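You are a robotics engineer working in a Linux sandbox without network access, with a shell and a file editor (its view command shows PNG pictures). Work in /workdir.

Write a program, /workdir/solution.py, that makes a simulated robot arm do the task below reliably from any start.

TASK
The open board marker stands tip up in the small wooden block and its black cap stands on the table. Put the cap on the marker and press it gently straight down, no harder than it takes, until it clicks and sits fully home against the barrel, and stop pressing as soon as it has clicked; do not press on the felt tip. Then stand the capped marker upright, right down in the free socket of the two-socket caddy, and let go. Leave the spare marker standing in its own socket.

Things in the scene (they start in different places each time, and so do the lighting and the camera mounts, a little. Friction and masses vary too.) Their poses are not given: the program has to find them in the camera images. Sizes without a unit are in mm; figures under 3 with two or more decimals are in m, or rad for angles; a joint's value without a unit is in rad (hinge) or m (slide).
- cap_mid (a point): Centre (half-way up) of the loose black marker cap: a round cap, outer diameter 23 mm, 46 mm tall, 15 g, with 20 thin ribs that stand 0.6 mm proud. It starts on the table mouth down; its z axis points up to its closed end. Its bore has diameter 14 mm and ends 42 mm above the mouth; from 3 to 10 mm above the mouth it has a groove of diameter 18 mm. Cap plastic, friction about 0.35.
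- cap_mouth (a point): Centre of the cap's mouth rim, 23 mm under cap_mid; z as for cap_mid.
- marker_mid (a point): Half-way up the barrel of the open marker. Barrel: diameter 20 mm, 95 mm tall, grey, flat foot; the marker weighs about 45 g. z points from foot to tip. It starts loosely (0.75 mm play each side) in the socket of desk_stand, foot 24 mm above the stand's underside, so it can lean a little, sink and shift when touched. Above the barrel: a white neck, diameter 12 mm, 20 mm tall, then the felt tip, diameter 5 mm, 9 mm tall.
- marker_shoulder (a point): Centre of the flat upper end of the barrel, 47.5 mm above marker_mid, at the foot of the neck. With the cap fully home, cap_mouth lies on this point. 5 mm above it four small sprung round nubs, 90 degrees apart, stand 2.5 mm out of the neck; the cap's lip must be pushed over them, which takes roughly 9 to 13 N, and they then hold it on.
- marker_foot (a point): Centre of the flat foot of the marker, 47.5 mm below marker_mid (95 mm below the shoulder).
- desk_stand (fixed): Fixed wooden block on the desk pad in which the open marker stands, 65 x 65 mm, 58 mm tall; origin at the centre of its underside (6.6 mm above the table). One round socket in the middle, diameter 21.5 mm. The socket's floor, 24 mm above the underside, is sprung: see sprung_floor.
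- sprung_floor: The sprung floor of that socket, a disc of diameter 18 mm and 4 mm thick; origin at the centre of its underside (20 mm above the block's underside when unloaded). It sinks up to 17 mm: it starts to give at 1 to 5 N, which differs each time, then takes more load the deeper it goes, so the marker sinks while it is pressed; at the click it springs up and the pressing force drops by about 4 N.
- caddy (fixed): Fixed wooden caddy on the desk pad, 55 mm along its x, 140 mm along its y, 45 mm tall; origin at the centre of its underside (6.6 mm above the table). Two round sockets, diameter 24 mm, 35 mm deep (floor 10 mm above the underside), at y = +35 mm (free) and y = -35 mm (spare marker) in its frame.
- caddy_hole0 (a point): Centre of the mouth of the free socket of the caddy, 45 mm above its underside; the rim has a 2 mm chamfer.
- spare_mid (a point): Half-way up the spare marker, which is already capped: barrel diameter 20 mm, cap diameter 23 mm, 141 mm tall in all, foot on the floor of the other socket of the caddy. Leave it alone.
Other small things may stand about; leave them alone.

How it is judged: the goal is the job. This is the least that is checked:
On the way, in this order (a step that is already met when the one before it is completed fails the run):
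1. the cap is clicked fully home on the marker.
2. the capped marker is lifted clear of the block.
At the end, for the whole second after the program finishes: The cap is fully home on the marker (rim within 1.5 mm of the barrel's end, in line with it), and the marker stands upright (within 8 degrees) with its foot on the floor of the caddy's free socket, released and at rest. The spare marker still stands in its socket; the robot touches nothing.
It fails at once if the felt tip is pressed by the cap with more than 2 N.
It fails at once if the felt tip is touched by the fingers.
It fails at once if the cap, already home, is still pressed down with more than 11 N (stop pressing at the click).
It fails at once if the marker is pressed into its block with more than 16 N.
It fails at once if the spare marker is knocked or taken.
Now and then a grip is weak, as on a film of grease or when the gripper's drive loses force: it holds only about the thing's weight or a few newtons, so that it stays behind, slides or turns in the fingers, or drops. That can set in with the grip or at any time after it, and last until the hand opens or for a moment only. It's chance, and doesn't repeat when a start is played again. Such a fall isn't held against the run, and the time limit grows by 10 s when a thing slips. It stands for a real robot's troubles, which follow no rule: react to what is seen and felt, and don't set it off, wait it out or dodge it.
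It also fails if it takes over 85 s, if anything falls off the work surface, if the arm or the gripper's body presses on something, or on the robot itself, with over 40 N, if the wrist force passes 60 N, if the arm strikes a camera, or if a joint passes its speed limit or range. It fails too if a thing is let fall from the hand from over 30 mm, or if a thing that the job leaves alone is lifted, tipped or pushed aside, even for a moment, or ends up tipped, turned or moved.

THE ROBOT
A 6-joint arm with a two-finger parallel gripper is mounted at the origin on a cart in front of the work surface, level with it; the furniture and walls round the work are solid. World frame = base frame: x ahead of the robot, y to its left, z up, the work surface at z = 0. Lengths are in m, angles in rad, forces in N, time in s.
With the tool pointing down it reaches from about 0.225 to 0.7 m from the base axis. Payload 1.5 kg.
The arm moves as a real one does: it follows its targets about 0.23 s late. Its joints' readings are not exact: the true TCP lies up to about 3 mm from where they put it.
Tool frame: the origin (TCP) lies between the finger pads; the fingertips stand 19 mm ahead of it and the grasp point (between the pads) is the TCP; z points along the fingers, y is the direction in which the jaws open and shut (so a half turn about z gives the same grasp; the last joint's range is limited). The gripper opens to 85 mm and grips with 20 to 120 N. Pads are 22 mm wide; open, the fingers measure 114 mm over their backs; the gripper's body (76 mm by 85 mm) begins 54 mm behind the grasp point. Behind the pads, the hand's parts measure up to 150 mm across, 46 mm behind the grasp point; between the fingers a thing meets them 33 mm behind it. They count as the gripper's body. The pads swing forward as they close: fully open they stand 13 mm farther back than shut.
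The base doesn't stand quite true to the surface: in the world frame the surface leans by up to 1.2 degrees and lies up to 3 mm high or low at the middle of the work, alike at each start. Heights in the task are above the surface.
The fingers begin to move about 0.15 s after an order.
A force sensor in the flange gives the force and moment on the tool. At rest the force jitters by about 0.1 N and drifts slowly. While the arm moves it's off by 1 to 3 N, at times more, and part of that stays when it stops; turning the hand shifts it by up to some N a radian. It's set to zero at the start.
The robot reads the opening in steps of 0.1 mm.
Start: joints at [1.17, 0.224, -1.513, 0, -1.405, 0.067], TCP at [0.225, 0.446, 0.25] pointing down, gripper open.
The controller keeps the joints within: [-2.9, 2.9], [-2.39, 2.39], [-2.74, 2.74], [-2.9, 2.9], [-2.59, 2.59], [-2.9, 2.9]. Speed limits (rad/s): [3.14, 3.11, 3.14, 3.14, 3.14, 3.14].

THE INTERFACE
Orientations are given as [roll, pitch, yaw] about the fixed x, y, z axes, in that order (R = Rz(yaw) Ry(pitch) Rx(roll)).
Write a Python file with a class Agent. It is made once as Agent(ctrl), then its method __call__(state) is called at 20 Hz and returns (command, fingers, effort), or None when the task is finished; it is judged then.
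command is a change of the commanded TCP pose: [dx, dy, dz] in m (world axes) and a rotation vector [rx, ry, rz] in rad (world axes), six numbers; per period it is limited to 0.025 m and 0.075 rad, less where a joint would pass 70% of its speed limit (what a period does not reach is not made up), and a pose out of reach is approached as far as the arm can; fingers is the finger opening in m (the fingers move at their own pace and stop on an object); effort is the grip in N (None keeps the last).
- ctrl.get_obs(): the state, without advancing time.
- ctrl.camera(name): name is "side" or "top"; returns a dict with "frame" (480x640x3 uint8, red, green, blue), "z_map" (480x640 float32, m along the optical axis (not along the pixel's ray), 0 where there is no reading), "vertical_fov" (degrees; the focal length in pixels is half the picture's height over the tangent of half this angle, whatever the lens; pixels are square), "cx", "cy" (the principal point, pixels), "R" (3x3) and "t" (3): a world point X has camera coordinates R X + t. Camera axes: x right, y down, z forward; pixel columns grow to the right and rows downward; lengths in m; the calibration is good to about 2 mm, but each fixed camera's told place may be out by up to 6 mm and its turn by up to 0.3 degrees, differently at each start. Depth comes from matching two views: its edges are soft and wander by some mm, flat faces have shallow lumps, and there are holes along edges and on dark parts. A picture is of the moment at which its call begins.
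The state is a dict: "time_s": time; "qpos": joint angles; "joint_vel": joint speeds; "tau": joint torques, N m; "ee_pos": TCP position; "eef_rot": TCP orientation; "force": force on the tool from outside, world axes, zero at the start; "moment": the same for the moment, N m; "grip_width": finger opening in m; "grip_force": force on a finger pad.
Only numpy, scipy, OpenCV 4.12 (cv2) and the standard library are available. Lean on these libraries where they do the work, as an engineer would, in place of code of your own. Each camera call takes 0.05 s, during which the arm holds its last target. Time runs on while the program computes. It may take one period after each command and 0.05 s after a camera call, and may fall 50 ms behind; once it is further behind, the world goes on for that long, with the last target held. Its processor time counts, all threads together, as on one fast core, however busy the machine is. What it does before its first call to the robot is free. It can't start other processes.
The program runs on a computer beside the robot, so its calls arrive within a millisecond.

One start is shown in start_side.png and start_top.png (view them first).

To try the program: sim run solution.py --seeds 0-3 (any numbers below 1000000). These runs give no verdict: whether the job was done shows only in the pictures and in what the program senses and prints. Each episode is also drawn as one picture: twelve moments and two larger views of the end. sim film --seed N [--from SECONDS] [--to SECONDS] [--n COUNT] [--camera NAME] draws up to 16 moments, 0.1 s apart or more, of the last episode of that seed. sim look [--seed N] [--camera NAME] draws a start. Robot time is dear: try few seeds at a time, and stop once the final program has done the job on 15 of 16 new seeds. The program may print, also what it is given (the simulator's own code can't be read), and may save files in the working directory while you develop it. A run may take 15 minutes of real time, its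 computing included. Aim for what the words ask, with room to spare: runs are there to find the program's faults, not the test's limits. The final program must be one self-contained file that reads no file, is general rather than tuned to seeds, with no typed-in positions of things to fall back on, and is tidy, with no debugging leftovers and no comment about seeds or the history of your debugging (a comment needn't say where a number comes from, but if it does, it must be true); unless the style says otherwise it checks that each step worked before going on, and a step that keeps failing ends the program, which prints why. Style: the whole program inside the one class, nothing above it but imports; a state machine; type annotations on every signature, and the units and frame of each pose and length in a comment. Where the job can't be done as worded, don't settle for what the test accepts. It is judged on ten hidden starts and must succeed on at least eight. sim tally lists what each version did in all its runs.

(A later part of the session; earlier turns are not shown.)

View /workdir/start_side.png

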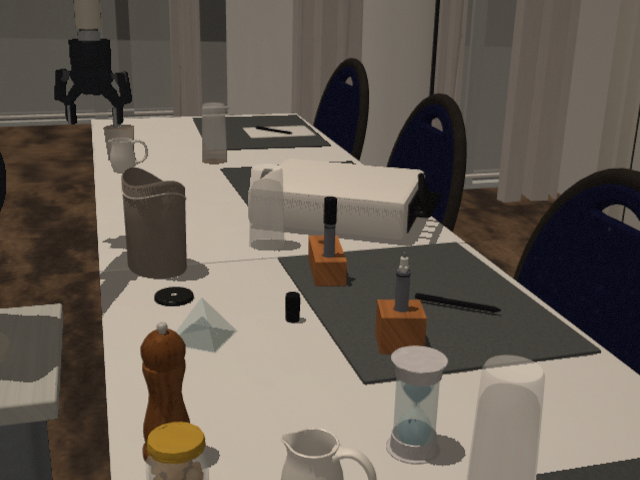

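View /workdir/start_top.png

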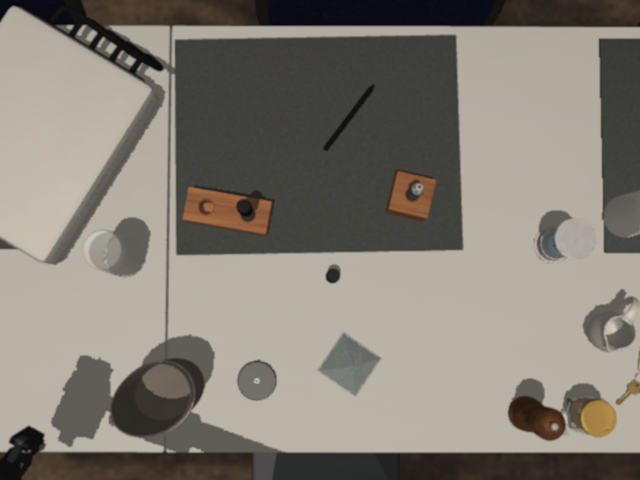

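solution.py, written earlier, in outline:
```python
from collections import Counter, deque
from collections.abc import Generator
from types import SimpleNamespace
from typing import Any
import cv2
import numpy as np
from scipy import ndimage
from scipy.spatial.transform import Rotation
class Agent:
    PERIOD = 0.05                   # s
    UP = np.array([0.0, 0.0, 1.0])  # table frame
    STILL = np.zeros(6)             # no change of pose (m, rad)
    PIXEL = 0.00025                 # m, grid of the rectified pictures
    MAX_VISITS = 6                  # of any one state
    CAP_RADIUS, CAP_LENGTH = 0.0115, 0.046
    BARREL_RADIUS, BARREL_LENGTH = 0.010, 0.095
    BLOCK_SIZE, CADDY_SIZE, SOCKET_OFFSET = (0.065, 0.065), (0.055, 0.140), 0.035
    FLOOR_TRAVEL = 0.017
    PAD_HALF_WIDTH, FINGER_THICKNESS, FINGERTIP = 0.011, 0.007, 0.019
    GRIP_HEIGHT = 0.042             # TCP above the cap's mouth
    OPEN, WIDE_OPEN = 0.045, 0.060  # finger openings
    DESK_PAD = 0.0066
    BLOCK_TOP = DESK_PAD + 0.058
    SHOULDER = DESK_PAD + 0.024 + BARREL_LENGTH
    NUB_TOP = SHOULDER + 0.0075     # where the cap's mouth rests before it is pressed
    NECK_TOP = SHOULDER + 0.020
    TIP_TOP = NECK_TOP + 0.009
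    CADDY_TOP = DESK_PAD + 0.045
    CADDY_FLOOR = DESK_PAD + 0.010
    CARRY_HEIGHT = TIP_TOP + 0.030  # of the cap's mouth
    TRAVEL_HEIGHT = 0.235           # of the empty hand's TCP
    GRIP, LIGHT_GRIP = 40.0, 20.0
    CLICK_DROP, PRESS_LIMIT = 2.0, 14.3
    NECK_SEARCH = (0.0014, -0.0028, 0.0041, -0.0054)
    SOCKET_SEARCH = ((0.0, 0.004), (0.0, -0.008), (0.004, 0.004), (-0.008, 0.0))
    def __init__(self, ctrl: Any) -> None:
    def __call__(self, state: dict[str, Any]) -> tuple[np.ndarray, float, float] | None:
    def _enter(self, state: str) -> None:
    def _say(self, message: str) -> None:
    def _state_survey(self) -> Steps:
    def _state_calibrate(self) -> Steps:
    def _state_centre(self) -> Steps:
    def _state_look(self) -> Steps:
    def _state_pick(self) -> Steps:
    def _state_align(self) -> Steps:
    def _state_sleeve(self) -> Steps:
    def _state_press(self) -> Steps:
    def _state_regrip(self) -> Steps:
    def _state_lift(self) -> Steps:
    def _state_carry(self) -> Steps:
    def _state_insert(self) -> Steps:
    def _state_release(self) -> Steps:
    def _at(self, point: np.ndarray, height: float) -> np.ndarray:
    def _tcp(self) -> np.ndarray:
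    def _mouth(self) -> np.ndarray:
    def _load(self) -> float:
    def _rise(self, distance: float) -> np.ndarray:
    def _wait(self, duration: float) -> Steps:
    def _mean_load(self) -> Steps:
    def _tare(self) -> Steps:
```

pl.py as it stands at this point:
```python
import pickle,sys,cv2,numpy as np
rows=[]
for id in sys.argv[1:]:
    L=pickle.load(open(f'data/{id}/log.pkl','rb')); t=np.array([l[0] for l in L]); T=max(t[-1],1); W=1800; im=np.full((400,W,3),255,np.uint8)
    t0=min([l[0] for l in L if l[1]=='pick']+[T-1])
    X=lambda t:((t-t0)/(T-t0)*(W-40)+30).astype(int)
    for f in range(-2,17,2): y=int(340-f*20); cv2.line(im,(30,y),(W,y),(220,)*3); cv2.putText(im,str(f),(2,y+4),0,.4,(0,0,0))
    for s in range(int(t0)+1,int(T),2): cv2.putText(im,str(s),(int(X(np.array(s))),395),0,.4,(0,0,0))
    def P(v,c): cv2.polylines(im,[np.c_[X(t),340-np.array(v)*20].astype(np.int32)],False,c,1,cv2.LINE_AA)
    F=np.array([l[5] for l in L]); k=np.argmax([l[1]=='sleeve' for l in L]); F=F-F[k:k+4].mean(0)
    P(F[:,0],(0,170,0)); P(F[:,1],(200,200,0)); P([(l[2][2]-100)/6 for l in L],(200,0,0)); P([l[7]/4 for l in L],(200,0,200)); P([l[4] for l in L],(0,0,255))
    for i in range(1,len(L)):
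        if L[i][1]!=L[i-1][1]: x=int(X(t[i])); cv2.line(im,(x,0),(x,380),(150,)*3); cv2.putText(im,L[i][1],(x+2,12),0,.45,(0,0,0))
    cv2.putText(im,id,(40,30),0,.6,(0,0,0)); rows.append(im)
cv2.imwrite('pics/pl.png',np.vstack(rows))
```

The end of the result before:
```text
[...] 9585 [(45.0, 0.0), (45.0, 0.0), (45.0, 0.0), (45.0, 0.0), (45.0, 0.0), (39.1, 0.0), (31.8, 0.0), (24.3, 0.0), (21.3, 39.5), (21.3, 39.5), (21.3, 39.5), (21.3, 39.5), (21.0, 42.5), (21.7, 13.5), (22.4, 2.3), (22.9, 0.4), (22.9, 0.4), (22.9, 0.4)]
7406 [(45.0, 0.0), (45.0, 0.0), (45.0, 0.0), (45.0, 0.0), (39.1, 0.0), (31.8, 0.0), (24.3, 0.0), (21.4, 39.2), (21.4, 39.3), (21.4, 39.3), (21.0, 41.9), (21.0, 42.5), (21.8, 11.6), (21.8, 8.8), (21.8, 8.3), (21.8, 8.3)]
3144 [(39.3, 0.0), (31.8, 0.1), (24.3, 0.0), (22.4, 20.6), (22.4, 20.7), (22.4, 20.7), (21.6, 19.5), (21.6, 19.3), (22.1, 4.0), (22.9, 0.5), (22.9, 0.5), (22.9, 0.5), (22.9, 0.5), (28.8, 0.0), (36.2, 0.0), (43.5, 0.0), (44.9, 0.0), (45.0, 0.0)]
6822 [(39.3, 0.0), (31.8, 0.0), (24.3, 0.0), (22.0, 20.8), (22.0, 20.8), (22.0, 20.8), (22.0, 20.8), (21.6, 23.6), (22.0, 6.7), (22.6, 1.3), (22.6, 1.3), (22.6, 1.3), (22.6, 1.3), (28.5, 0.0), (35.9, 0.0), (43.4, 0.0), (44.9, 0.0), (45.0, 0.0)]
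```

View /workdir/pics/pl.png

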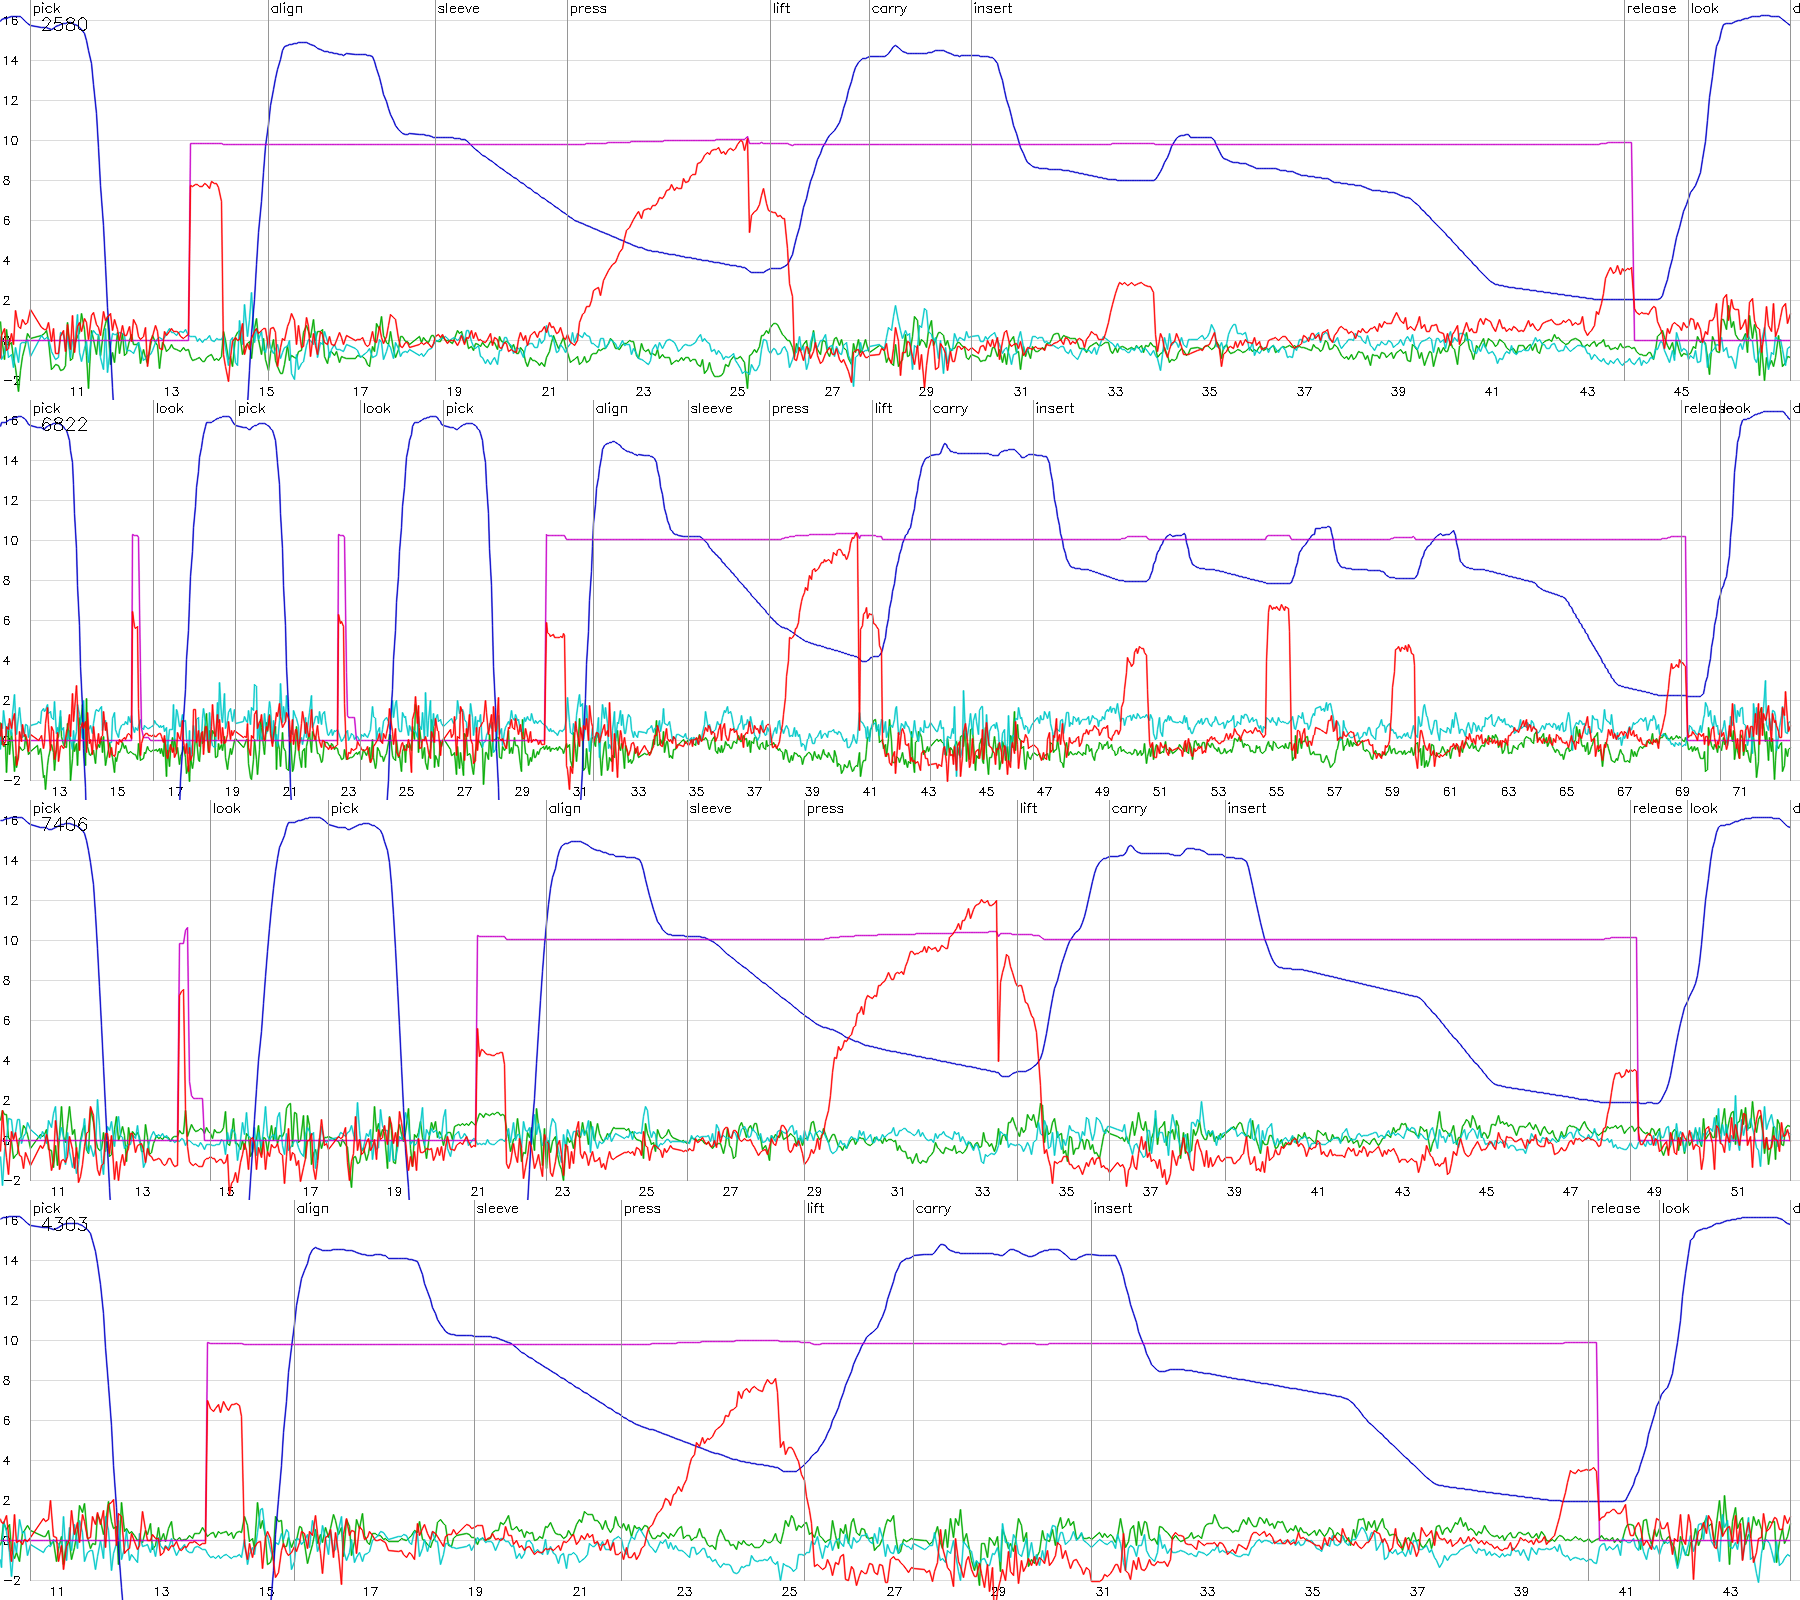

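```bash
cd /workdir; cat > hang.py <<'E'
import pickle,sys,glob,cv2,numpy as np
from types import SimpleNamespace as NS
from solution import Agent
A=Agent.__new__(Agent); ims=[]
for id in sys.argv[1:]:
    for f in sorted(glob.glob(f'data/{id}/[0-9]*.pkl')):
        d=pickle.load(open(f,'rb'))
        if d['name']=='side' and d['state'] in('lift','insert'):
            c=NS(R=d['R'],t=d['tt'],f=d['f'],centre=d['centre']); A.cameras={'side':c}; m=d['tcp']+d['hold']; al,ac=A._sight_axes(m)
            p=A._patch(c,d['colour'].astype(np.float32),m-[0,0,.06],ac,A.UP,(.025,.1))[::-1,:,::-1]
            p=(255*(np.clip(p,0,255)/255)**.7).astype(np.uint8).copy()
            for x in(60,140): p[::8,x]=(0,255,0)
            cv2.putText(p,id+d['state'],(2,14),0,.5,(0,0,255)); ims.append(p)
while len(ims)%9: ims.append(ims[0]*0)
cv2.imwrite('pics/h.png',np.vstack([np.hstack(ims[i:i+9]) for i in range(0,len(ims),9)]))
E
python3 hang.py 6822 2580 7406 4303 9585 1249 5452;  python3 -c "
import pickle,numpy as np
np.set_printoptions(precision=2,suppress=True)
for id,a,b in (('7406',33.2,35.6),('2580',25.1,26.7)):
  for l in pickle.load(open(f'data/{id}/log.pkl','rb')):
    if a<l[0]<b: print(round(l[0],2),l[2],l[3],round(l[4],1),l[5],l[8],round(l[7],2))"
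```

View /workdir/pics/h.png

```text
33.21 [650.67 -73.65 121.16] [ 0.94 -0.11  3.36] 11.9 [-3.88 -4.06 11.32] [-0.03  0.1   0.11] 41.57
33.26 [650.68 -73.67 121.03] [ 0.95 -0.12  3.38] 11.9 [-4.32 -3.64 11.31] [-0.03  0.1   0.11] 41.58
33.31 [650.69 -73.67 120.9 ] [ 0.95 -0.13  3.4 ] 12.0 [-4.37 -3.7  11.41] [-0.04  0.09  0.1 ] 41.59
33.36 [650.7  -73.67 120.77] [ 0.96 -0.12  3.42] 11.7 [-4.6  -3.62 11.17] [-0.03  0.09  0.1 ] 41.6
33.41 [650.71 -73.67 120.64] [ 0.97 -0.13  3.44] 11.7 [-4.44 -3.58 11.14] [-0.04  0.09  0.11] 41.61
33.46 [650.72 -73.69 120.52] [ 0.99 -0.14  3.47] 11.8 [-4.83 -3.62 11.27] [-0.04  0.09  0.1 ] 41.62
33.51 [650.73 -73.69 120.4 ] [ 1.   -0.15  3.5 ] 12.0 [-4.49 -3.47 11.41] [-0.03  0.11  0.1 ] 41.64
33.56 [650.69 -73.65 120.11] [ 0.98  0.09 -5.79] 3.9 [-3.68 -3.15  3.39] [0.02 0.03 0.1 ] 40.61
33.61 [650.47 -73.66 119.5 ] [ 0.76  0.09 -6.4 ] 7.9 [-4.46 -2.49  7.34] [-0.    0.05  0.1 ] 41.22
33.66 [650.35 -73.67 119.12] [ 0.65  0.09 -6.78] 8.4 [-4.04 -2.59  7.82] [-0.01 -0.01  0.09] 41.24
33.71 [650.37 -73.67 119.16] [ 0.66  0.09 -6.74] 8.7 [-3.98 -2.67  8.16] [-0.01  0.    0.09] 41.24
33.76 [650.37 -73.67 119.17] [ 0.67  0.09 -6.73] 9.3 [-4.25 -2.64  8.71] [-0.01 -0.01  0.1 ] 41.24
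33.81 [649.9  -73.62 119.19] [ 0.2   0.14 -6.71] 9.2 [-3.39 -3.25  8.6 ] [-0.01 -0.18  0.09] 41.24
33.86 [649.5  -73.58 119.42] [-0.2   0.17 -6.48] 8.7 [-3.38 -3.09  8.13] [-0.01 -0.26  0.09] 41.2
33.91 [649.49 -73.57 119.86] [-0.22  0.18 -6.04] 8.4 [-3.11 -3.11  7.81] [-0.01 -0.26  0.1 ] 41.17
33.96 [649.51 -73.56 120.21] [-0.2   0.18 -5.69] 7.9 [-3.57 -3.19  7.34] [-0.02 -0.27  0.09] 41.14
34.01 [649.49 -73.55 120.41] [-0.22  0.18 -5.66] 7.7 [-3.82 -3.13  7.13] [-0.02 -0.27  0.1 ] 41.13
34.06 [649.44 -73.54 120.5 ] [-0.26  0.2  -6.07] 7.7 [-4.06 -3.12  7.17] [-0.02 -0.28  0.1 ] 41.11
34.11 [649.41 -73.54 120.55] [-0.29  0.22 -6.8 ] 7.7 [-3.63 -3.22  7.15] [-0.01 -0.28  0.1 ] 41.11
34.16 [649.38 -73.54 120.6 ] [-0.32  0.24 -7.81] 7.3 [-3.9  -3.48  6.75] [-0.02 -0.27  0.1 ] 41.1
34.21 [649.35 -73.54 120.68] [-0.35  0.27 -9.03] 6.9 [-3.72 -3.28  6.32] [-0.03 -0.29  0.11] 41.09
34.26 [649.31 -73.52 120.87] [ -0.38   0.32 -10.36] 6.8 [-2.96 -3.02  6.27] [-0.03 -0.29  0.09] 41.07
34.31 [649.25 -73.51 121.15] [ -0.44   0.35 -11.77] 6.5 [-3.15 -3.2   5.95] [-0.03 -0.29  0.09] 41.05
34.36 [649.18 -73.49 121.56] [ -0.5    0.41 -13.21] 6.2 [-3.27 -3.65  5.65] [-0.03 -0.29  0.1 ] 41.01
34.41 [649.09 -73.47 122.1 ] [ -0.59   0.46 -14.64] 6.1 [-2.97 -3.    5.53] [-0.03 -0.28  0.1 ] 40.96
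34.46 [648.98 -73.44 122.76] [ -0.7    0.51 -16.05] 5.4 [-3.62 -2.85  4.81] [-0.04 -0.28  0.09] 40.9
34.51 [648.86 -73.42 123.54] [ -0.82   0.57 -17.42] 4.1 [-3.2  -2.05  3.53] [-0.04 -0.27  0.08] 40.83
34.56 [648.7  -73.38 124.55] [ -0.97   0.63 -18.6 ] 2.7 [-2.41 -2.6   2.17] [-0.06 -0.27  0.07] 40.74
34.61 [648.39 -73.3  126.38] [ -1.28   0.72 -18.97] 0.5 [-2.53 -2.69 -0.08] [-0.05 -0.19  0.08] 40.25
34.66 [647.94 -73.2  128.82] [ -1.73   0.82 -18.71] -0.7 [-4.4  -1.94 -1.21] [-0.02 -0.04  0.09] 40.11
34.71 [648.06 -73.13 131.91] [ -1.61   0.87 -17.76] -0.5 [-3.51 -2.25 -0.99] [-0.01 -0.04  0.09] 40.12
34.76 [648.54 -73.09 135.45] [ -1.13   0.88 -16.3 ] -1.0 [-3.98 -3.34 -1.55] [-0.02 -0.04  0.09] 40.12
34.81 [649.02 -73.04 139.02] [ -0.66   0.89 -14.7 ] -1.3 [-3.86 -3.23 -1.87] [-0.02 -0.05  0.09] 40.12
34.86 [649.37 -73.   142.34] [ -0.31   0.9  -13.22] -2.2 [-3.39 -2.5  -2.72] [-0.03 -0.04  0.08] 40.12
34.91 [649.59 -72.95 145.3 ] [ -0.1    0.92 -11.95] -1.1 [-3.18 -3.65 -1.64] [-0.02 -0.03  0.07] 40.12
34.96 [649.71 -72.9  147.95] [  0.02   0.95 -10.82] -1.2 [-4.14 -2.5  -1.7 ] [-0.02 -0.04  0.08] 40.12
35.01 [649.78 -72.85 150.34] [ 0.08  0.98 -9.72] -1.1 [-3.97 -2.85 -1.64] [-0.02 -0.03  0.09] 40.12
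35.06 [649.83 -72.8  152.54] [ 0.13  1.   -8.58] -1.1 [-3.93 -3.36 -1.65] [-0.02 -0.03  0.1 ] 40.12
35.11 [649.87 -72.76 154.57] [ 0.17  1.01 -7.34] -0.8 [-4.91 -2.88 -1.37] [-0.02 -0.03  0.1 ] 40.12
35.16 [649.91 -72.72 156.4 ] [ 0.21  1.03 -6.01] -0.8 [-4.79 -3.19 -1.37] [-0.01 -0.03  0.11] 40.12
35.21 [649.95 -72.68 158.03] [ 0.24  1.04 -4.55] -0.8 [-5.33 -2.77 -1.35] [-0.01 -0.04  0.1 ] 40.12
35.26 [649.97 -72.64 159.43] [ 0.25  1.05 -3.66] -1.2 [-4.1  -2.16 -1.73] [-0.02 -0.03  0.09] 40.12
35.31 [649.99 -72.63 160.6 ] [ 0.27  1.07 -3.9 ] -1.2 [-4.13 -2.4  -1.75] [-0.02 -0.05  0.1 ] 40.12
35.36 [650.   -72.61 161.47] [ 0.29  1.11 -5.12] -1.4 [-4.95 -2.43 -1.98] [-0.03 -0.05  0.11] 40.12
35.41 [649.97 -72.58 162.15] [ 0.27  1.18 -7.04] -1.4 [-4.66 -2.52 -1.98] [-0.02 -0.05  0.11] 40.12
35.46 [649.89 -72.57 162.83] [ 0.19  1.25 -9.25] -1.3 [-4.69 -2.55 -1.82] [-0.02 -0.04  0.1 ] 40.12
35.51 [649.81 -72.53 163.79] [  0.12   1.32 -11.28] -1.5 [-4.3  -2.98 -2.05] [-0.01 -0.03  0.1 ] 40.12
35.56 [649.77 -72.5  165.21] [  0.08   1.39 -12.75] -1.7 [-4.24 -2.49 -2.28] [-0.02 -0.03  0.09] 40.12
25.12 [600.35 178.6  122.21] [ 0.85 -0.12  2.76] 9.6 [-2.5   1.18  9.81] [-0.01  0.11  0.02] 40.08
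25.17 [600.36 178.6  122.09] [ 0.87 -0.12  2.79] 9.8 [-2.5   1.01  9.99] [-0.01  0.12  0.01] 40.09
25.22 [600.37 178.59 121.96] [ 0.87 -0.13  2.81] 10.0 [-2.36  0.79 10.19] [-0.    0.12  0.01] 40.1
25.27 [600.39 178.61 121.84] [ 0.89 -0.11  2.84] 9.9 [-2.54  0.53 10.12] [-0.    0.11  0.02] 40.08
25.32 [600.4  178.61 121.67] [ 0.9  -0.11  2.82] 9.5 [-2.69  0.64  9.67] [0.01 0.07 0.03] 40.15
25.37 [600.32 178.56 121.28] [ 0.82 -0.15  2.58] 10.1 [-4.    0.57 10.28] [-0.09  0.22  0.02] 40.64
25.42 [600.08 178.48 120.69] [ 0.6  -0.05 -7.01] 5.4 [-2.32  0.48  5.57] [-0.13  0.02  0.02] 39.34
25.47 [600.   178.42 120.28] [ 0.52 -0.1  -7.42] 6.2 [-2.26  0.97  6.44] [-0.12 -0.02  0.03] 39.38
25.52 [600.   178.42 120.16] [ 0.53 -0.1  -7.54] 6.4 [-2.03  0.7   6.66] [-0.12 -0.02  0.03] 39.38
25.57 [600.01 178.42 120.16] [ 0.53 -0.1  -7.54] 6.5 [-2.18  0.68  6.67] [-0.12 -0.02  0.02] 39.38
25.62 [600.01 178.43 120.17] [ 0.53 -0.09 -7.53] 6.8 [-1.86  0.99  6.98] [-0.11 -0.04  0.03] 39.38
25.67 [599.51 178.27 120.18] [ 0.03 -0.25 -7.52] 7.2 [-1.35  1.71  7.44] [-0.03 -0.18  0.03] 39.41
25.72 [599.04 178.12 120.34] [-0.44 -0.41 -7.37] 7.6 [-1.31  2.21  7.8 ] [-0.   -0.25  0.02] 39.4
25.77 [599.01 178.12 120.76] [-0.47 -0.41 -6.95] 6.8 [-1.09  2.18  7.08] [ 0.   -0.24  0.03] 39.37
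25.82 [599.03 178.13 121.12] [-0.45 -0.41 -6.59] 6.5 [-1.23  1.7   6.72] [ 0.   -0.24  0.02] 39.35
25.87 [599.01 178.13 121.32] [-0.47 -0.41 -6.59] 6.4 [-0.9   1.53  6.68] [ 0.   -0.24  0.02] 39.33
25.92 [598.97 178.12 121.41] [-0.51 -0.41 -7.05] 6.4 [-0.72  1.75  6.63] [-0.   -0.24  0.02] 39.33
25.97 [598.93 178.1  121.44] [-0.55 -0.41 -7.89] 6.4 [-0.72  1.72  6.62] [ 0.01 -0.24  0.01] 39.32
26.02 [598.9 178.1 121.5] [-0.58 -0.4  -9.01] 6.2 [-0.78  1.48  6.43] [ 0.01 -0.24  0.01] 39.32
26.07 [598.86 178.09 121.6 ] [ -0.61  -0.38 -10.34] 6.2 [-1.09  1.55  6.47] [ 0.01 -0.24  0.02] 39.31
26.12 [598.81 178.08 121.78] [ -0.66  -0.36 -11.82] 6.1 [-1.27  1.76  6.3 ] [ 0.01 -0.25  0.01] 39.29
26.17 [598.75 178.05 122.08] [ -0.72  -0.35 -13.36] 6.1 [-1.36  1.88  6.33] [ 0.   -0.25  0.02] 39.27
26.22 [598.57 178.02 122.6 ] [ -0.89  -0.36 -14.84] 4.6 [-1.58  1.58  4.83] [ 0.   -0.24  0.02] 39.22
26.27 [598.32 177.96 123.72] [ -1.14  -0.4  -15.84] 2.8 [-1.57  0.81  3.04] [-0.   -0.22  0.02] 39.12
26.32 [598.33 178.01 125.75] [ -1.14  -0.35 -16.02] 2.2 [-1.94  1.22  2.39] [-0.01 -0.16  0.02] 38.99
26.37 [598.38 178.1  128.25] [ -1.09  -0.27 -15.77] -1.0 [-2.36  1.51 -0.75] [-0.01 -0.01  0.02] 39.1
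26.42 [598.41 178.15 130.9 ] [ -1.05  -0.22 -15.4 ] -1.0 [-1.71  1.56 -0.81] [-0.03  0.    0.02] 39.1
26.47 [598.64 178.28 133.75] [ -0.83  -0.1  -14.8 ] -0.4 [-2.05  2.38 -0.1 ] [-0.02 -0.01  0.03] 39.1
26.52 [598.91 178.44 136.7 ] [ -0.56   0.04 -14.06] -0.7 [-2.01  1.66 -0.42] [-0.02 -0.    0.02] 39.1
26.57 [599.15 178.58 139.61] [ -0.32   0.17 -13.26] -1.0 [-1.78  1.86 -0.79] [-0.03  0.    0.03] 39.1
26.62 [599.31 178.7  142.39] [ -0.16   0.27 -12.47] -0.3 [-1.57  0.72 -0.08] [-0.02 -0.01  0.01] 39.1
26.67 [599.42 178.78 145.01] [ -0.05   0.34 -11.7 ] -0.4 [-2.23  1.1  -0.19] [-0.01 -0.01  0.02] 39.1
```

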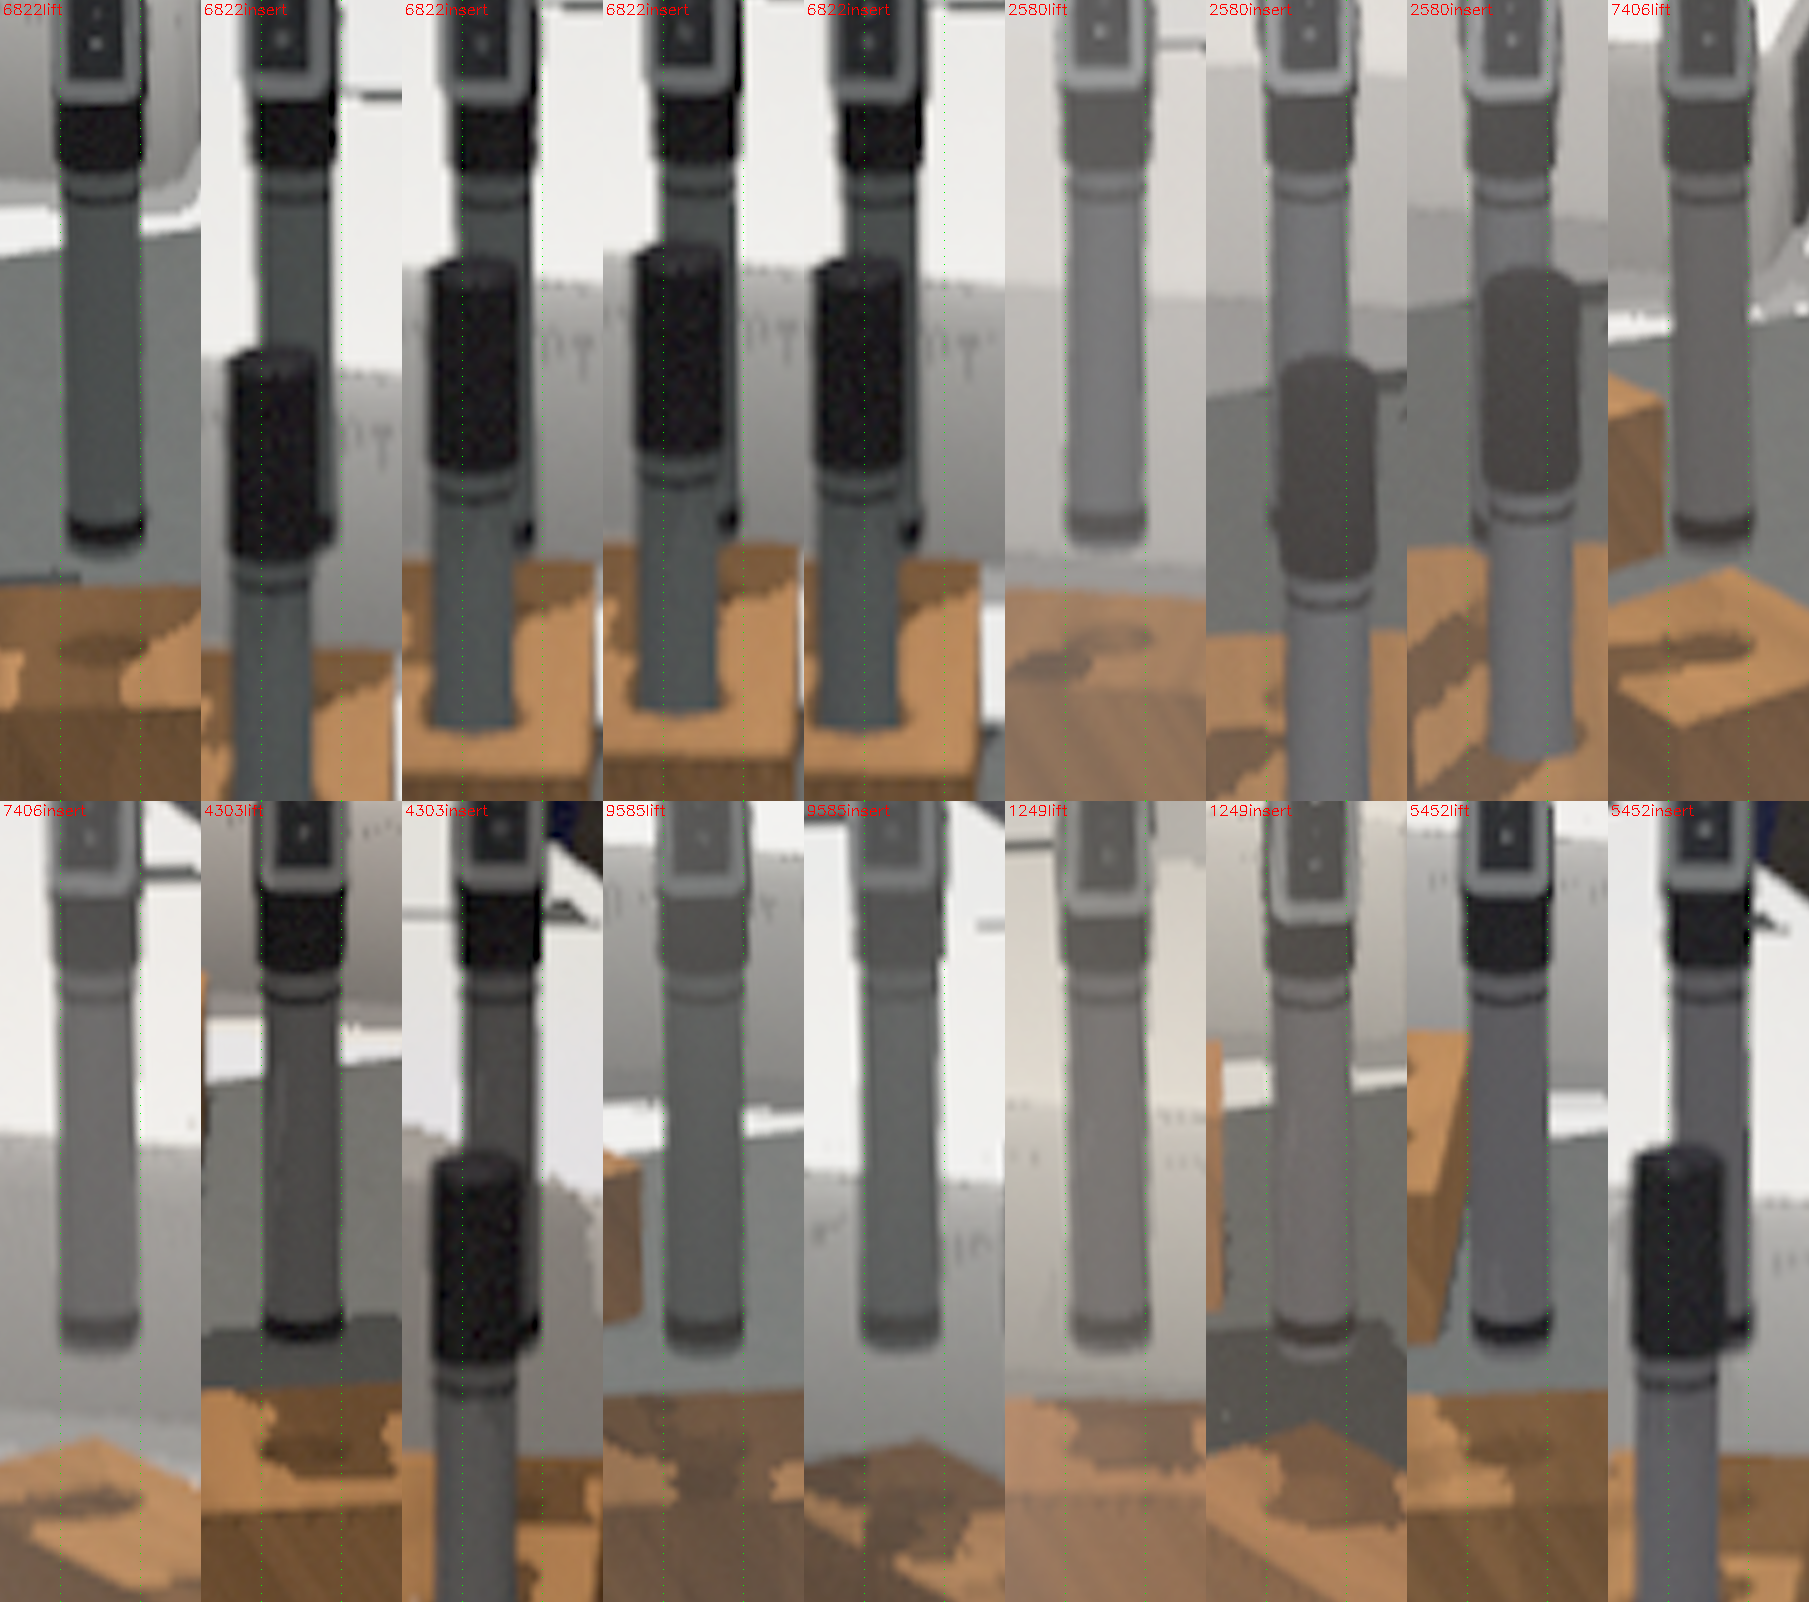

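```bash
cd /workdir; cat > sock.py <<'E'
import pickle,sys,glob,cv2,numpy as np
from types import SimpleNamespace as NS
from solution import Agent
np.set_printoptions(precision=1,suppress=True,linewidth=200)
A=Agent.__new__(Agent); ims=[]
def load(f):
    d=pickle.load(open(f,'rb')); c=NS(R=d['R'],t=d['tt'],f=d['f'],centre=d['centre'],colour=d['colour'].astype(np.float32),depth=d['depth']/1e4); c.grey=cv2.cvtColor(c.colour,cv2.COLOR_RGB2GRAY); c.points=A._cloud(c); return d,c
if __name__=='__main__':
  for id in sys.argv[1:]:
    S=[load(f) for f in sorted(glob.glob(f'data/{id}/[0-9]*.pkl'))]
    tops=[c for d,c in S if d['name']=='top' and d['state']=='look']; c=tops[0]
    cen,ax=A._find_box(c,A.CADDY_SIZE,A.CADDY_TOP); ax=ax*np.sign(ax[1]); s=cen+.035*ax+[0,0,A.CADDY_TOP]
    row=[]
    for cc,z in((c,0),(tops[-1],.106)):
        p=A._patch(cc,cc.colour,s+[0,0,z],np.array([1.,0,0]),np.array([0,1.,0]),(.025,.025))[::-1,:,::-1].clip(0,255).astype(np.uint8).copy()
        for a in np.arange(0,6.28,.2):
            for r in(48,56): p[int(100+r*np.sin(a)),int(100+r*np.cos(a))]=(0,255,0)
        cv2.putText(p,id,(2,14),0,.5,(255,255,255)); row.append(p)
    ims.append(np.vstack(row))
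    L=pickle.load(open(f'data/{id}/log.pkl','rb')); I=[l for l in L if l[1]=='insert']
    d,sd=[x for x in S if x[0]['state']=='lift'][0]; A.cameras={'side':sd}; m=d['tcp']+d['hold']; al,ac=A._sight_axes(m)
    o=[A._middle(A._patch(sd,sd.grey,m-[0,0,z],ac,A.UP,(.018,h)),r)*1e3 for z,h,r in((-.006,.004,.0115),(.025,.012,.01),(.055,.012,.01),(.085,.009,.01))]
    print(id,s*1e3,'lat',np.array(o))
  while len(ims)%8: ims.append(ims[0]*0)
  cv2.imwrite('pics/h.png',np.vstack([np.hstack(ims[i:i+8]) for i in range(0,len(ims),8)]))
E
python3 sock.py 6822 2580 7406 4303 9585 1249 5452 3144 0988 4339 7988 8410 1519 3357 2863 5550
```

View /workdir/pics/h.png

```text
6822 [627.4 244.   51.6] lat [-0.3  0.3  0.7  1.3]
2580 [611.  -42.4  51.6] lat [ 0.4 -0.1  0.1  0.2]
7406 [648.5 202.3  51.6] lat [-0.4  0.5  0.7  1.5]
4303 [661.4 231.5  51.6] lat [-0.   0.1  0.2  0.4]
9585 [630.5 238.   51.6] lat [-0.   0.1  0.1  0.1]
1249 [621.2 -94.   51.6] lat [-0.2  0.4  0.8  1.3]
5452 [669.5 235.2  51.6] lat [-0.2 -0.1 -0.2  0.9]
3144 [664.1 -63.2  51.6] lat [0.  0.3 0.7 1.1]
0988 [654.3 -79.6  51.6] lat [-0.1  0.6  0.5  1.2]
4339 [641.2 212.3  51.6] lat [-0.1  0.2  0.3  0.8]
7988 [637.8 -91.5  51.6] lat [0.2 0.5 0.7 1. ]
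8410 [621.  204.1  51.6] lat [-0.2  0.3  0.7  1. ]
1519 [629.6 248.9  51.6] lat [0.4 0.7 0.5 1. ]
3357 [653.1 -54.7  51.6] lat [-0.4  0.1  0.7  0.9]
2863 [613.8 192.4  51.6] lat [0.  0.3 0.8 1.2]
5550 [639.1 -78.2  51.6] lat [0.4 0.2 0.7 0.8]
```

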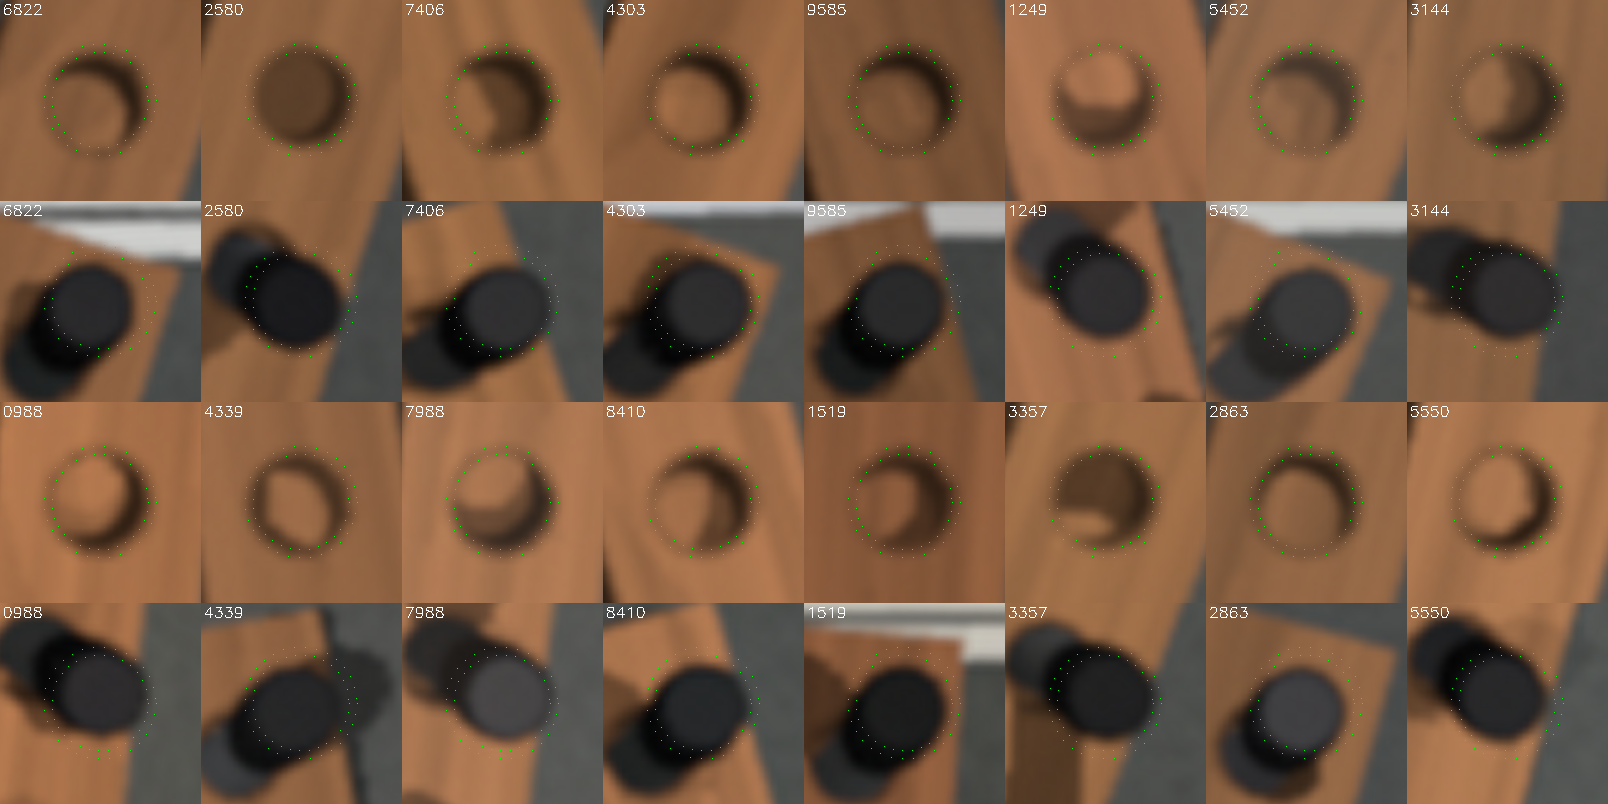

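```bash
cd /workdir; cat > ex2_tail.py <<'E'


_Base=Agent
class Agent(_Base):
    def _state_calibrate(s):
        yaw = np.arctan2(s.across[1], s.across[0])
        down = Rotation.from_matrix(s.axes) * Rotation.from_euler("xyz", [np.pi, 0.0, yaw])
        P=np.array([.64,.03,.23]); yield from s._move(P,.35,down); ref=None
        for name,d,v in (('+y',[0,.12,0],.25),('-y',[0,-.12,0],.25),('+y',[0,.12,0],.25),('-y10',[0,-.010,0],.05),('+y10',[0,.010,0],.05),('-y4',[0,-.004,0],.05),('+y4',[0,.004,0],.05),('-x',[-.1,0,0],.25),('+x',[.04,0,0],.1),('+z',[0,0,.03],.05),('-z',[0,0,-.03],.05),('-y',[0,-.12,0],.25),('+z',[0,0,.03],.05)):
            yield from s._go(P+d,v); yield from s._go(P,v); yield from s._wait(.3)
            out=[]; cur=[]
            for cam,z,a,b,hs in(('top',.50,[1.,0,0],[0,1.,0],(.05,.05)),('side',.24,s.across,s.UP,(.03,.04))):
                c=s._shoot(cam,2); cur.append(s._patch(c,c.grey,s._at(P,z),np.array(a),np.array(b),hs)[::2,::2].copy())
            if ref is None: ref=cur; t0=s._tcp(); cv2.imwrite('/workdir/pics/ref.png',cur[0])
            for r,k in zip(ref,cur):
                m=np.zeros(r.shape,np.uint8); m[10:-10,10:-10]=1
                out.append(cv2.findTransformECC(r,k,np.eye(2,3,dtype=np.float32),cv2.MOTION_TRANSLATION,(3,100,1e-6),m,5)[1][:,2]*.5)
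            print('from',name,'top xy',out[0].round(2),'side l,z',out[1].round(2),'enc',((s._tcp()-t0)*1e3).round(2))
        return 'done'
E
cat solution.py ex2_tail.py > ex2.py; sim run ex2.py --seeds 11-12
```

```text
seed 11: ran (45.21 s, 0.06 s of it while the program computed)
  peaks (forces smoothed over 0.04 s; joint_speed as a share of its limit): {'wrist_N': 1.02, 'joint_speed': 0.26}
  printed:
    [ WARN:0@8.625] global loadsave.cpp:1063 imwrite_ Unsupported depth image for selected encoder is fallbacked to CV_8U.
    from +y top xy [ 0. -0.] side l,z [-0.  0.] enc [0. 0. 0.]
    from -y top xy [ 0.08 -0.24] side l,z [-0.04 -0.15] enc [-0.14 -0.05 -0.36]
    from +y top xy [0.   0.05] side l,z [ 0.06 -0.03] enc [ 0.02 -0.25  0.04]
    from -y10 top xy [-0.21 -0.15] side l,z [-0.23 -0.14] enc [-0.37  0.09 -0.22]
    from +y10 top xy [ 0.13 -0.1 ] side l,z [-0.06 -0.29] enc [-0.18 -0.14 -0.77]
    from -y4 top xy [-0.08 -0.11] side l,z [-0.07 -0.04] enc [-0.4  -0.16 -0.07]
    from +y4 top xy [ 0.09 -0.12] side l,z [0.13 0.23] enc [ 0.27 -0.09  0.42]
    from -x top xy [ 0.04 -0.11] side l,z [ 0.01 -0.01] enc [-0.   -0.12  0.02]
    from +x top xy [ 0.06 -0.1 ] side l,z [-0.02  0.  ] enc [-0.02  0.13 -0.05]
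    from +z top xy [ 0.15 -0.64] side l,z [ 0.15 -0.05] enc [ 0.09 -0.66  0.15]
    from -z top xy [-0.07  0.43] side l,z [-0.11  0.04] enc [-0.05  0.43 -0.07]
    from -y top xy [ 0.05 -0.22] side l,z [-0.06 -0.13] enc [-0.14  0.04 -0.36]
    from +z top xy [ 0.07 -0.12] side l,z [0.01 0.07] enc [ 0.06 -0.11  0.12]
seed 12: ran (43.91 s, 0.31 s of it while the program computed)
  peaks (forces smoothed over 0.04 s; joint_speed as a share of its limit): {'wrist_N': 0.96, 'joint_speed': 0.24}
  printed:
    [ WARN:0@8.926] global loadsave.cpp:1063 imwrite_ Unsupported depth image for selected encoder is fallbacked to CV_8U.
    from +y top xy [-0.  0.] side l,z [0. 0.] enc [0. 0. 0.]
    from -y top xy [-0.02 -0.25] side l,z [-0.15 -0.04] enc [-0.12 -0.   -0.16]
    from +y top xy [-0.02  0.09] side l,z [0.   0.01] enc [0.   0.02 0.01]
    from -y10 top xy [-0.3  -0.15] side l,z [-0.25 -0.09] enc [-0.36 -0.19 -0.18]
    from +y10 top xy [ 0.15 -0.09] side l,z [-0.08 -0.35] enc [-0.14 -0.15 -0.75]
    from -y4 top xy [-0.14 -0.11] side l,z [-0.3  -0.02] enc [-0.37 -0.16 -0.05]
    from +y4 top xy [ 0.06 -0.1 ] side l,z [0.21 0.22] enc [ 0.28 -0.1   0.41]
    from -x top xy [ 0.01 -0.11] side l,z [ 0.01 -0.02] enc [-0.   -0.12  0.02]
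    from +x top xy [ 0.05 -0.1 ] side l,z [ 0.02 -0.03] enc [ 0.01 -0.12 -0.  ]
    from +z top xy [ 0.03 -0.11] side l,z [0.   0.01] enc [ 0.01 -0.12  0.07]
    from -z top xy [ 0.03 -0.1 ] side l,z [-0.   -0.04] enc [-0.02 -0.12 -0.04]
    from -y top xy [-0.02 -0.25] side l,z [-0.15 -0.05] enc [-0.12 -0.03 -0.15]
    from +z top xy [ 0.03 -0.11] side l,z [0.01 0.  ] enc [ 0.01 -0.16  0.07]
seed 11 drawn, picture: /workdir/pics/film_28_11.png
seed 12 drawn, picture: /workdir/pics/film_28_12.png
2 run
```

```bash
cd /workdir; grep -A1 "> calibrate" out1.txt | grep dark; cat > st.py <<'E'
from sock import *
R=[]
for id in sys.argv[1:]:
    S=[load(f) for f in sorted(glob.glob(f'data/{id}/[0-9]*.pkl'))]
    tops=[c for d,c in S if d['name']=='top' and d['state']=='look']; c=tops[0]
    cen,ax=A._find_box(c,A.CADDY_SIZE,A.CADDY_TOP); ax=ax*np.sign(ax[1]); blk=A._find_box(c,A.BLOCK_SIZE,A.BLOCK_TOP)[0]; out=[]
    for s in (cen+.035*ax,cen-.035*ax):
        c=tops[-1]; p=s+[0,0,.156]; o=A._at(p-A._eye(c),0); a0=np.arctan2(o[1],o[0]); M=[];b=[]
        for a in a0+np.linspace(-1.7,1.7,15):
            r=np.array([np.cos(a),np.sin(a),0]); q=A._patch(c,c.grey,p+.0115*r,r,np.cross(A.UP,r),(.006,.001)).mean(0)
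            from scipy import ndimage
            g=ndimage.gaussian_filter1d(np.minimum(q,np.min(q)+45),2,order=1); M.append(r[:2]); b.append((np.argmax(g)-24)*.25)
        out.append(np.linalg.lstsq(np.array(M),np.array(b),rcond=None)[0])
    d,sd=[x for x in S if x[0]['state']=='calibrate'][0]; A.cameras={'side':sd}; e=d['tcp']-[0,0,.019]; r=(A._see_dark_end(sd,e,.011,.007,(.016,.012))-e)*1e3
    print(id,'travel %4.0f'%((cen-blk)[1]*1e3+35),'placed',out[0],'spare',out[1],'cal',r); R.append(r)
print(np.mean(R,0),np.std(R,0))
E
python3 st.py 6822 2580 7406 4303 9585 1249 5452 3144 0988 4339 7988 8410 1519 3357 2863 5550
```

```text
            dark end [-4.67 -2.54 69.27]
            dark end [-0.33  2.31 74.05]
            dark end [-3.48 -0.64 71.17]
            dark end [-0.94 -0.08 71.73]
            dark end [-2.88  1.16 72.96]
            dark end [-5.07  6.51 78.4 ]
            dark end [-5.08  2.78 74.59]
            dark end [-6.    1.74 73.54]
            dark end [-1.34  3.06 74.87]
            dark end [-4.48  0.2  71.95]
            dark end [-2.45 -0.98 70.84]
            dark end [-3.33 -0.65 71.1 ]
6822 travel  365 placed [-2.9 -2. ] spare [-0.5 -1.1] cal [-5.9  1.4  1.7]
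2580 travel -220 placed [-1.6 -0.7] spare [-0.6  1.2] cal [-5.   1.1  2.8]
7406 travel  278 placed [ 0.7 -2.4] spare [-0.1  0. ] cal [-2.8  0.7  1.2]
4303 travel  347 placed [-0.3  0.2] spare [-0.6  0.8] cal [-4.6  0.9 -2.5]
9585 travel  318 placed [-1.  -1.2] spare [-0.4  0. ] cal [-3.4  0.8 -0.6]
1249 travel -258 placed [-0.3  2. ] spare [-0.6  1. ] cal [-4.9  1.3  6.5]
5452 travel  309 placed [ 0.5 -2.9] spare [-0.7 -0.4] cal [-1.3  0.2  3.1]
3144 travel -231 placed [1.3 1.9] spare [-1.2  0.6] cal [-0.3  0.1  2.3]
0988 travel -286 placed [0.2 3. ] spare [-0.3  1. ] cal [-0.9  0.2 -0.1]
4339 travel  308 placed [ 0.5 -2. ] spare [0.5 0.5] cal [-4.5  0.9  0.2]
7988 travel -294 placed [1.5 1.8] spare [0.1 0.2] cal [-2.4  0.5 -1. ]
8410 travel  349 placed [-0.4 -1.6] spare [-0.9 -0.3] cal [-3.3  0.7 -0.6]
1519 travel  352 placed [-1.2 -2.2] spare [-1.2 -0.3] cal [-3.1  0.7 -2.1]
3357 travel -222 placed [0.6 2. ] spare [-0.7  0.8] cal [-0.7  0.2  3.6]
2863 travel  308 placed [-1.5 -2.1] spare [-0.7 -0.2] cal [-0.7  0.2 -1.2]
5550 travel -259 placed [-2.   2.2] spare [-0.3  1.4] cal [-6.5  1.8 -2.8]
[-3.1  0.7  0.6] [1.9 0.5 2.5]
```

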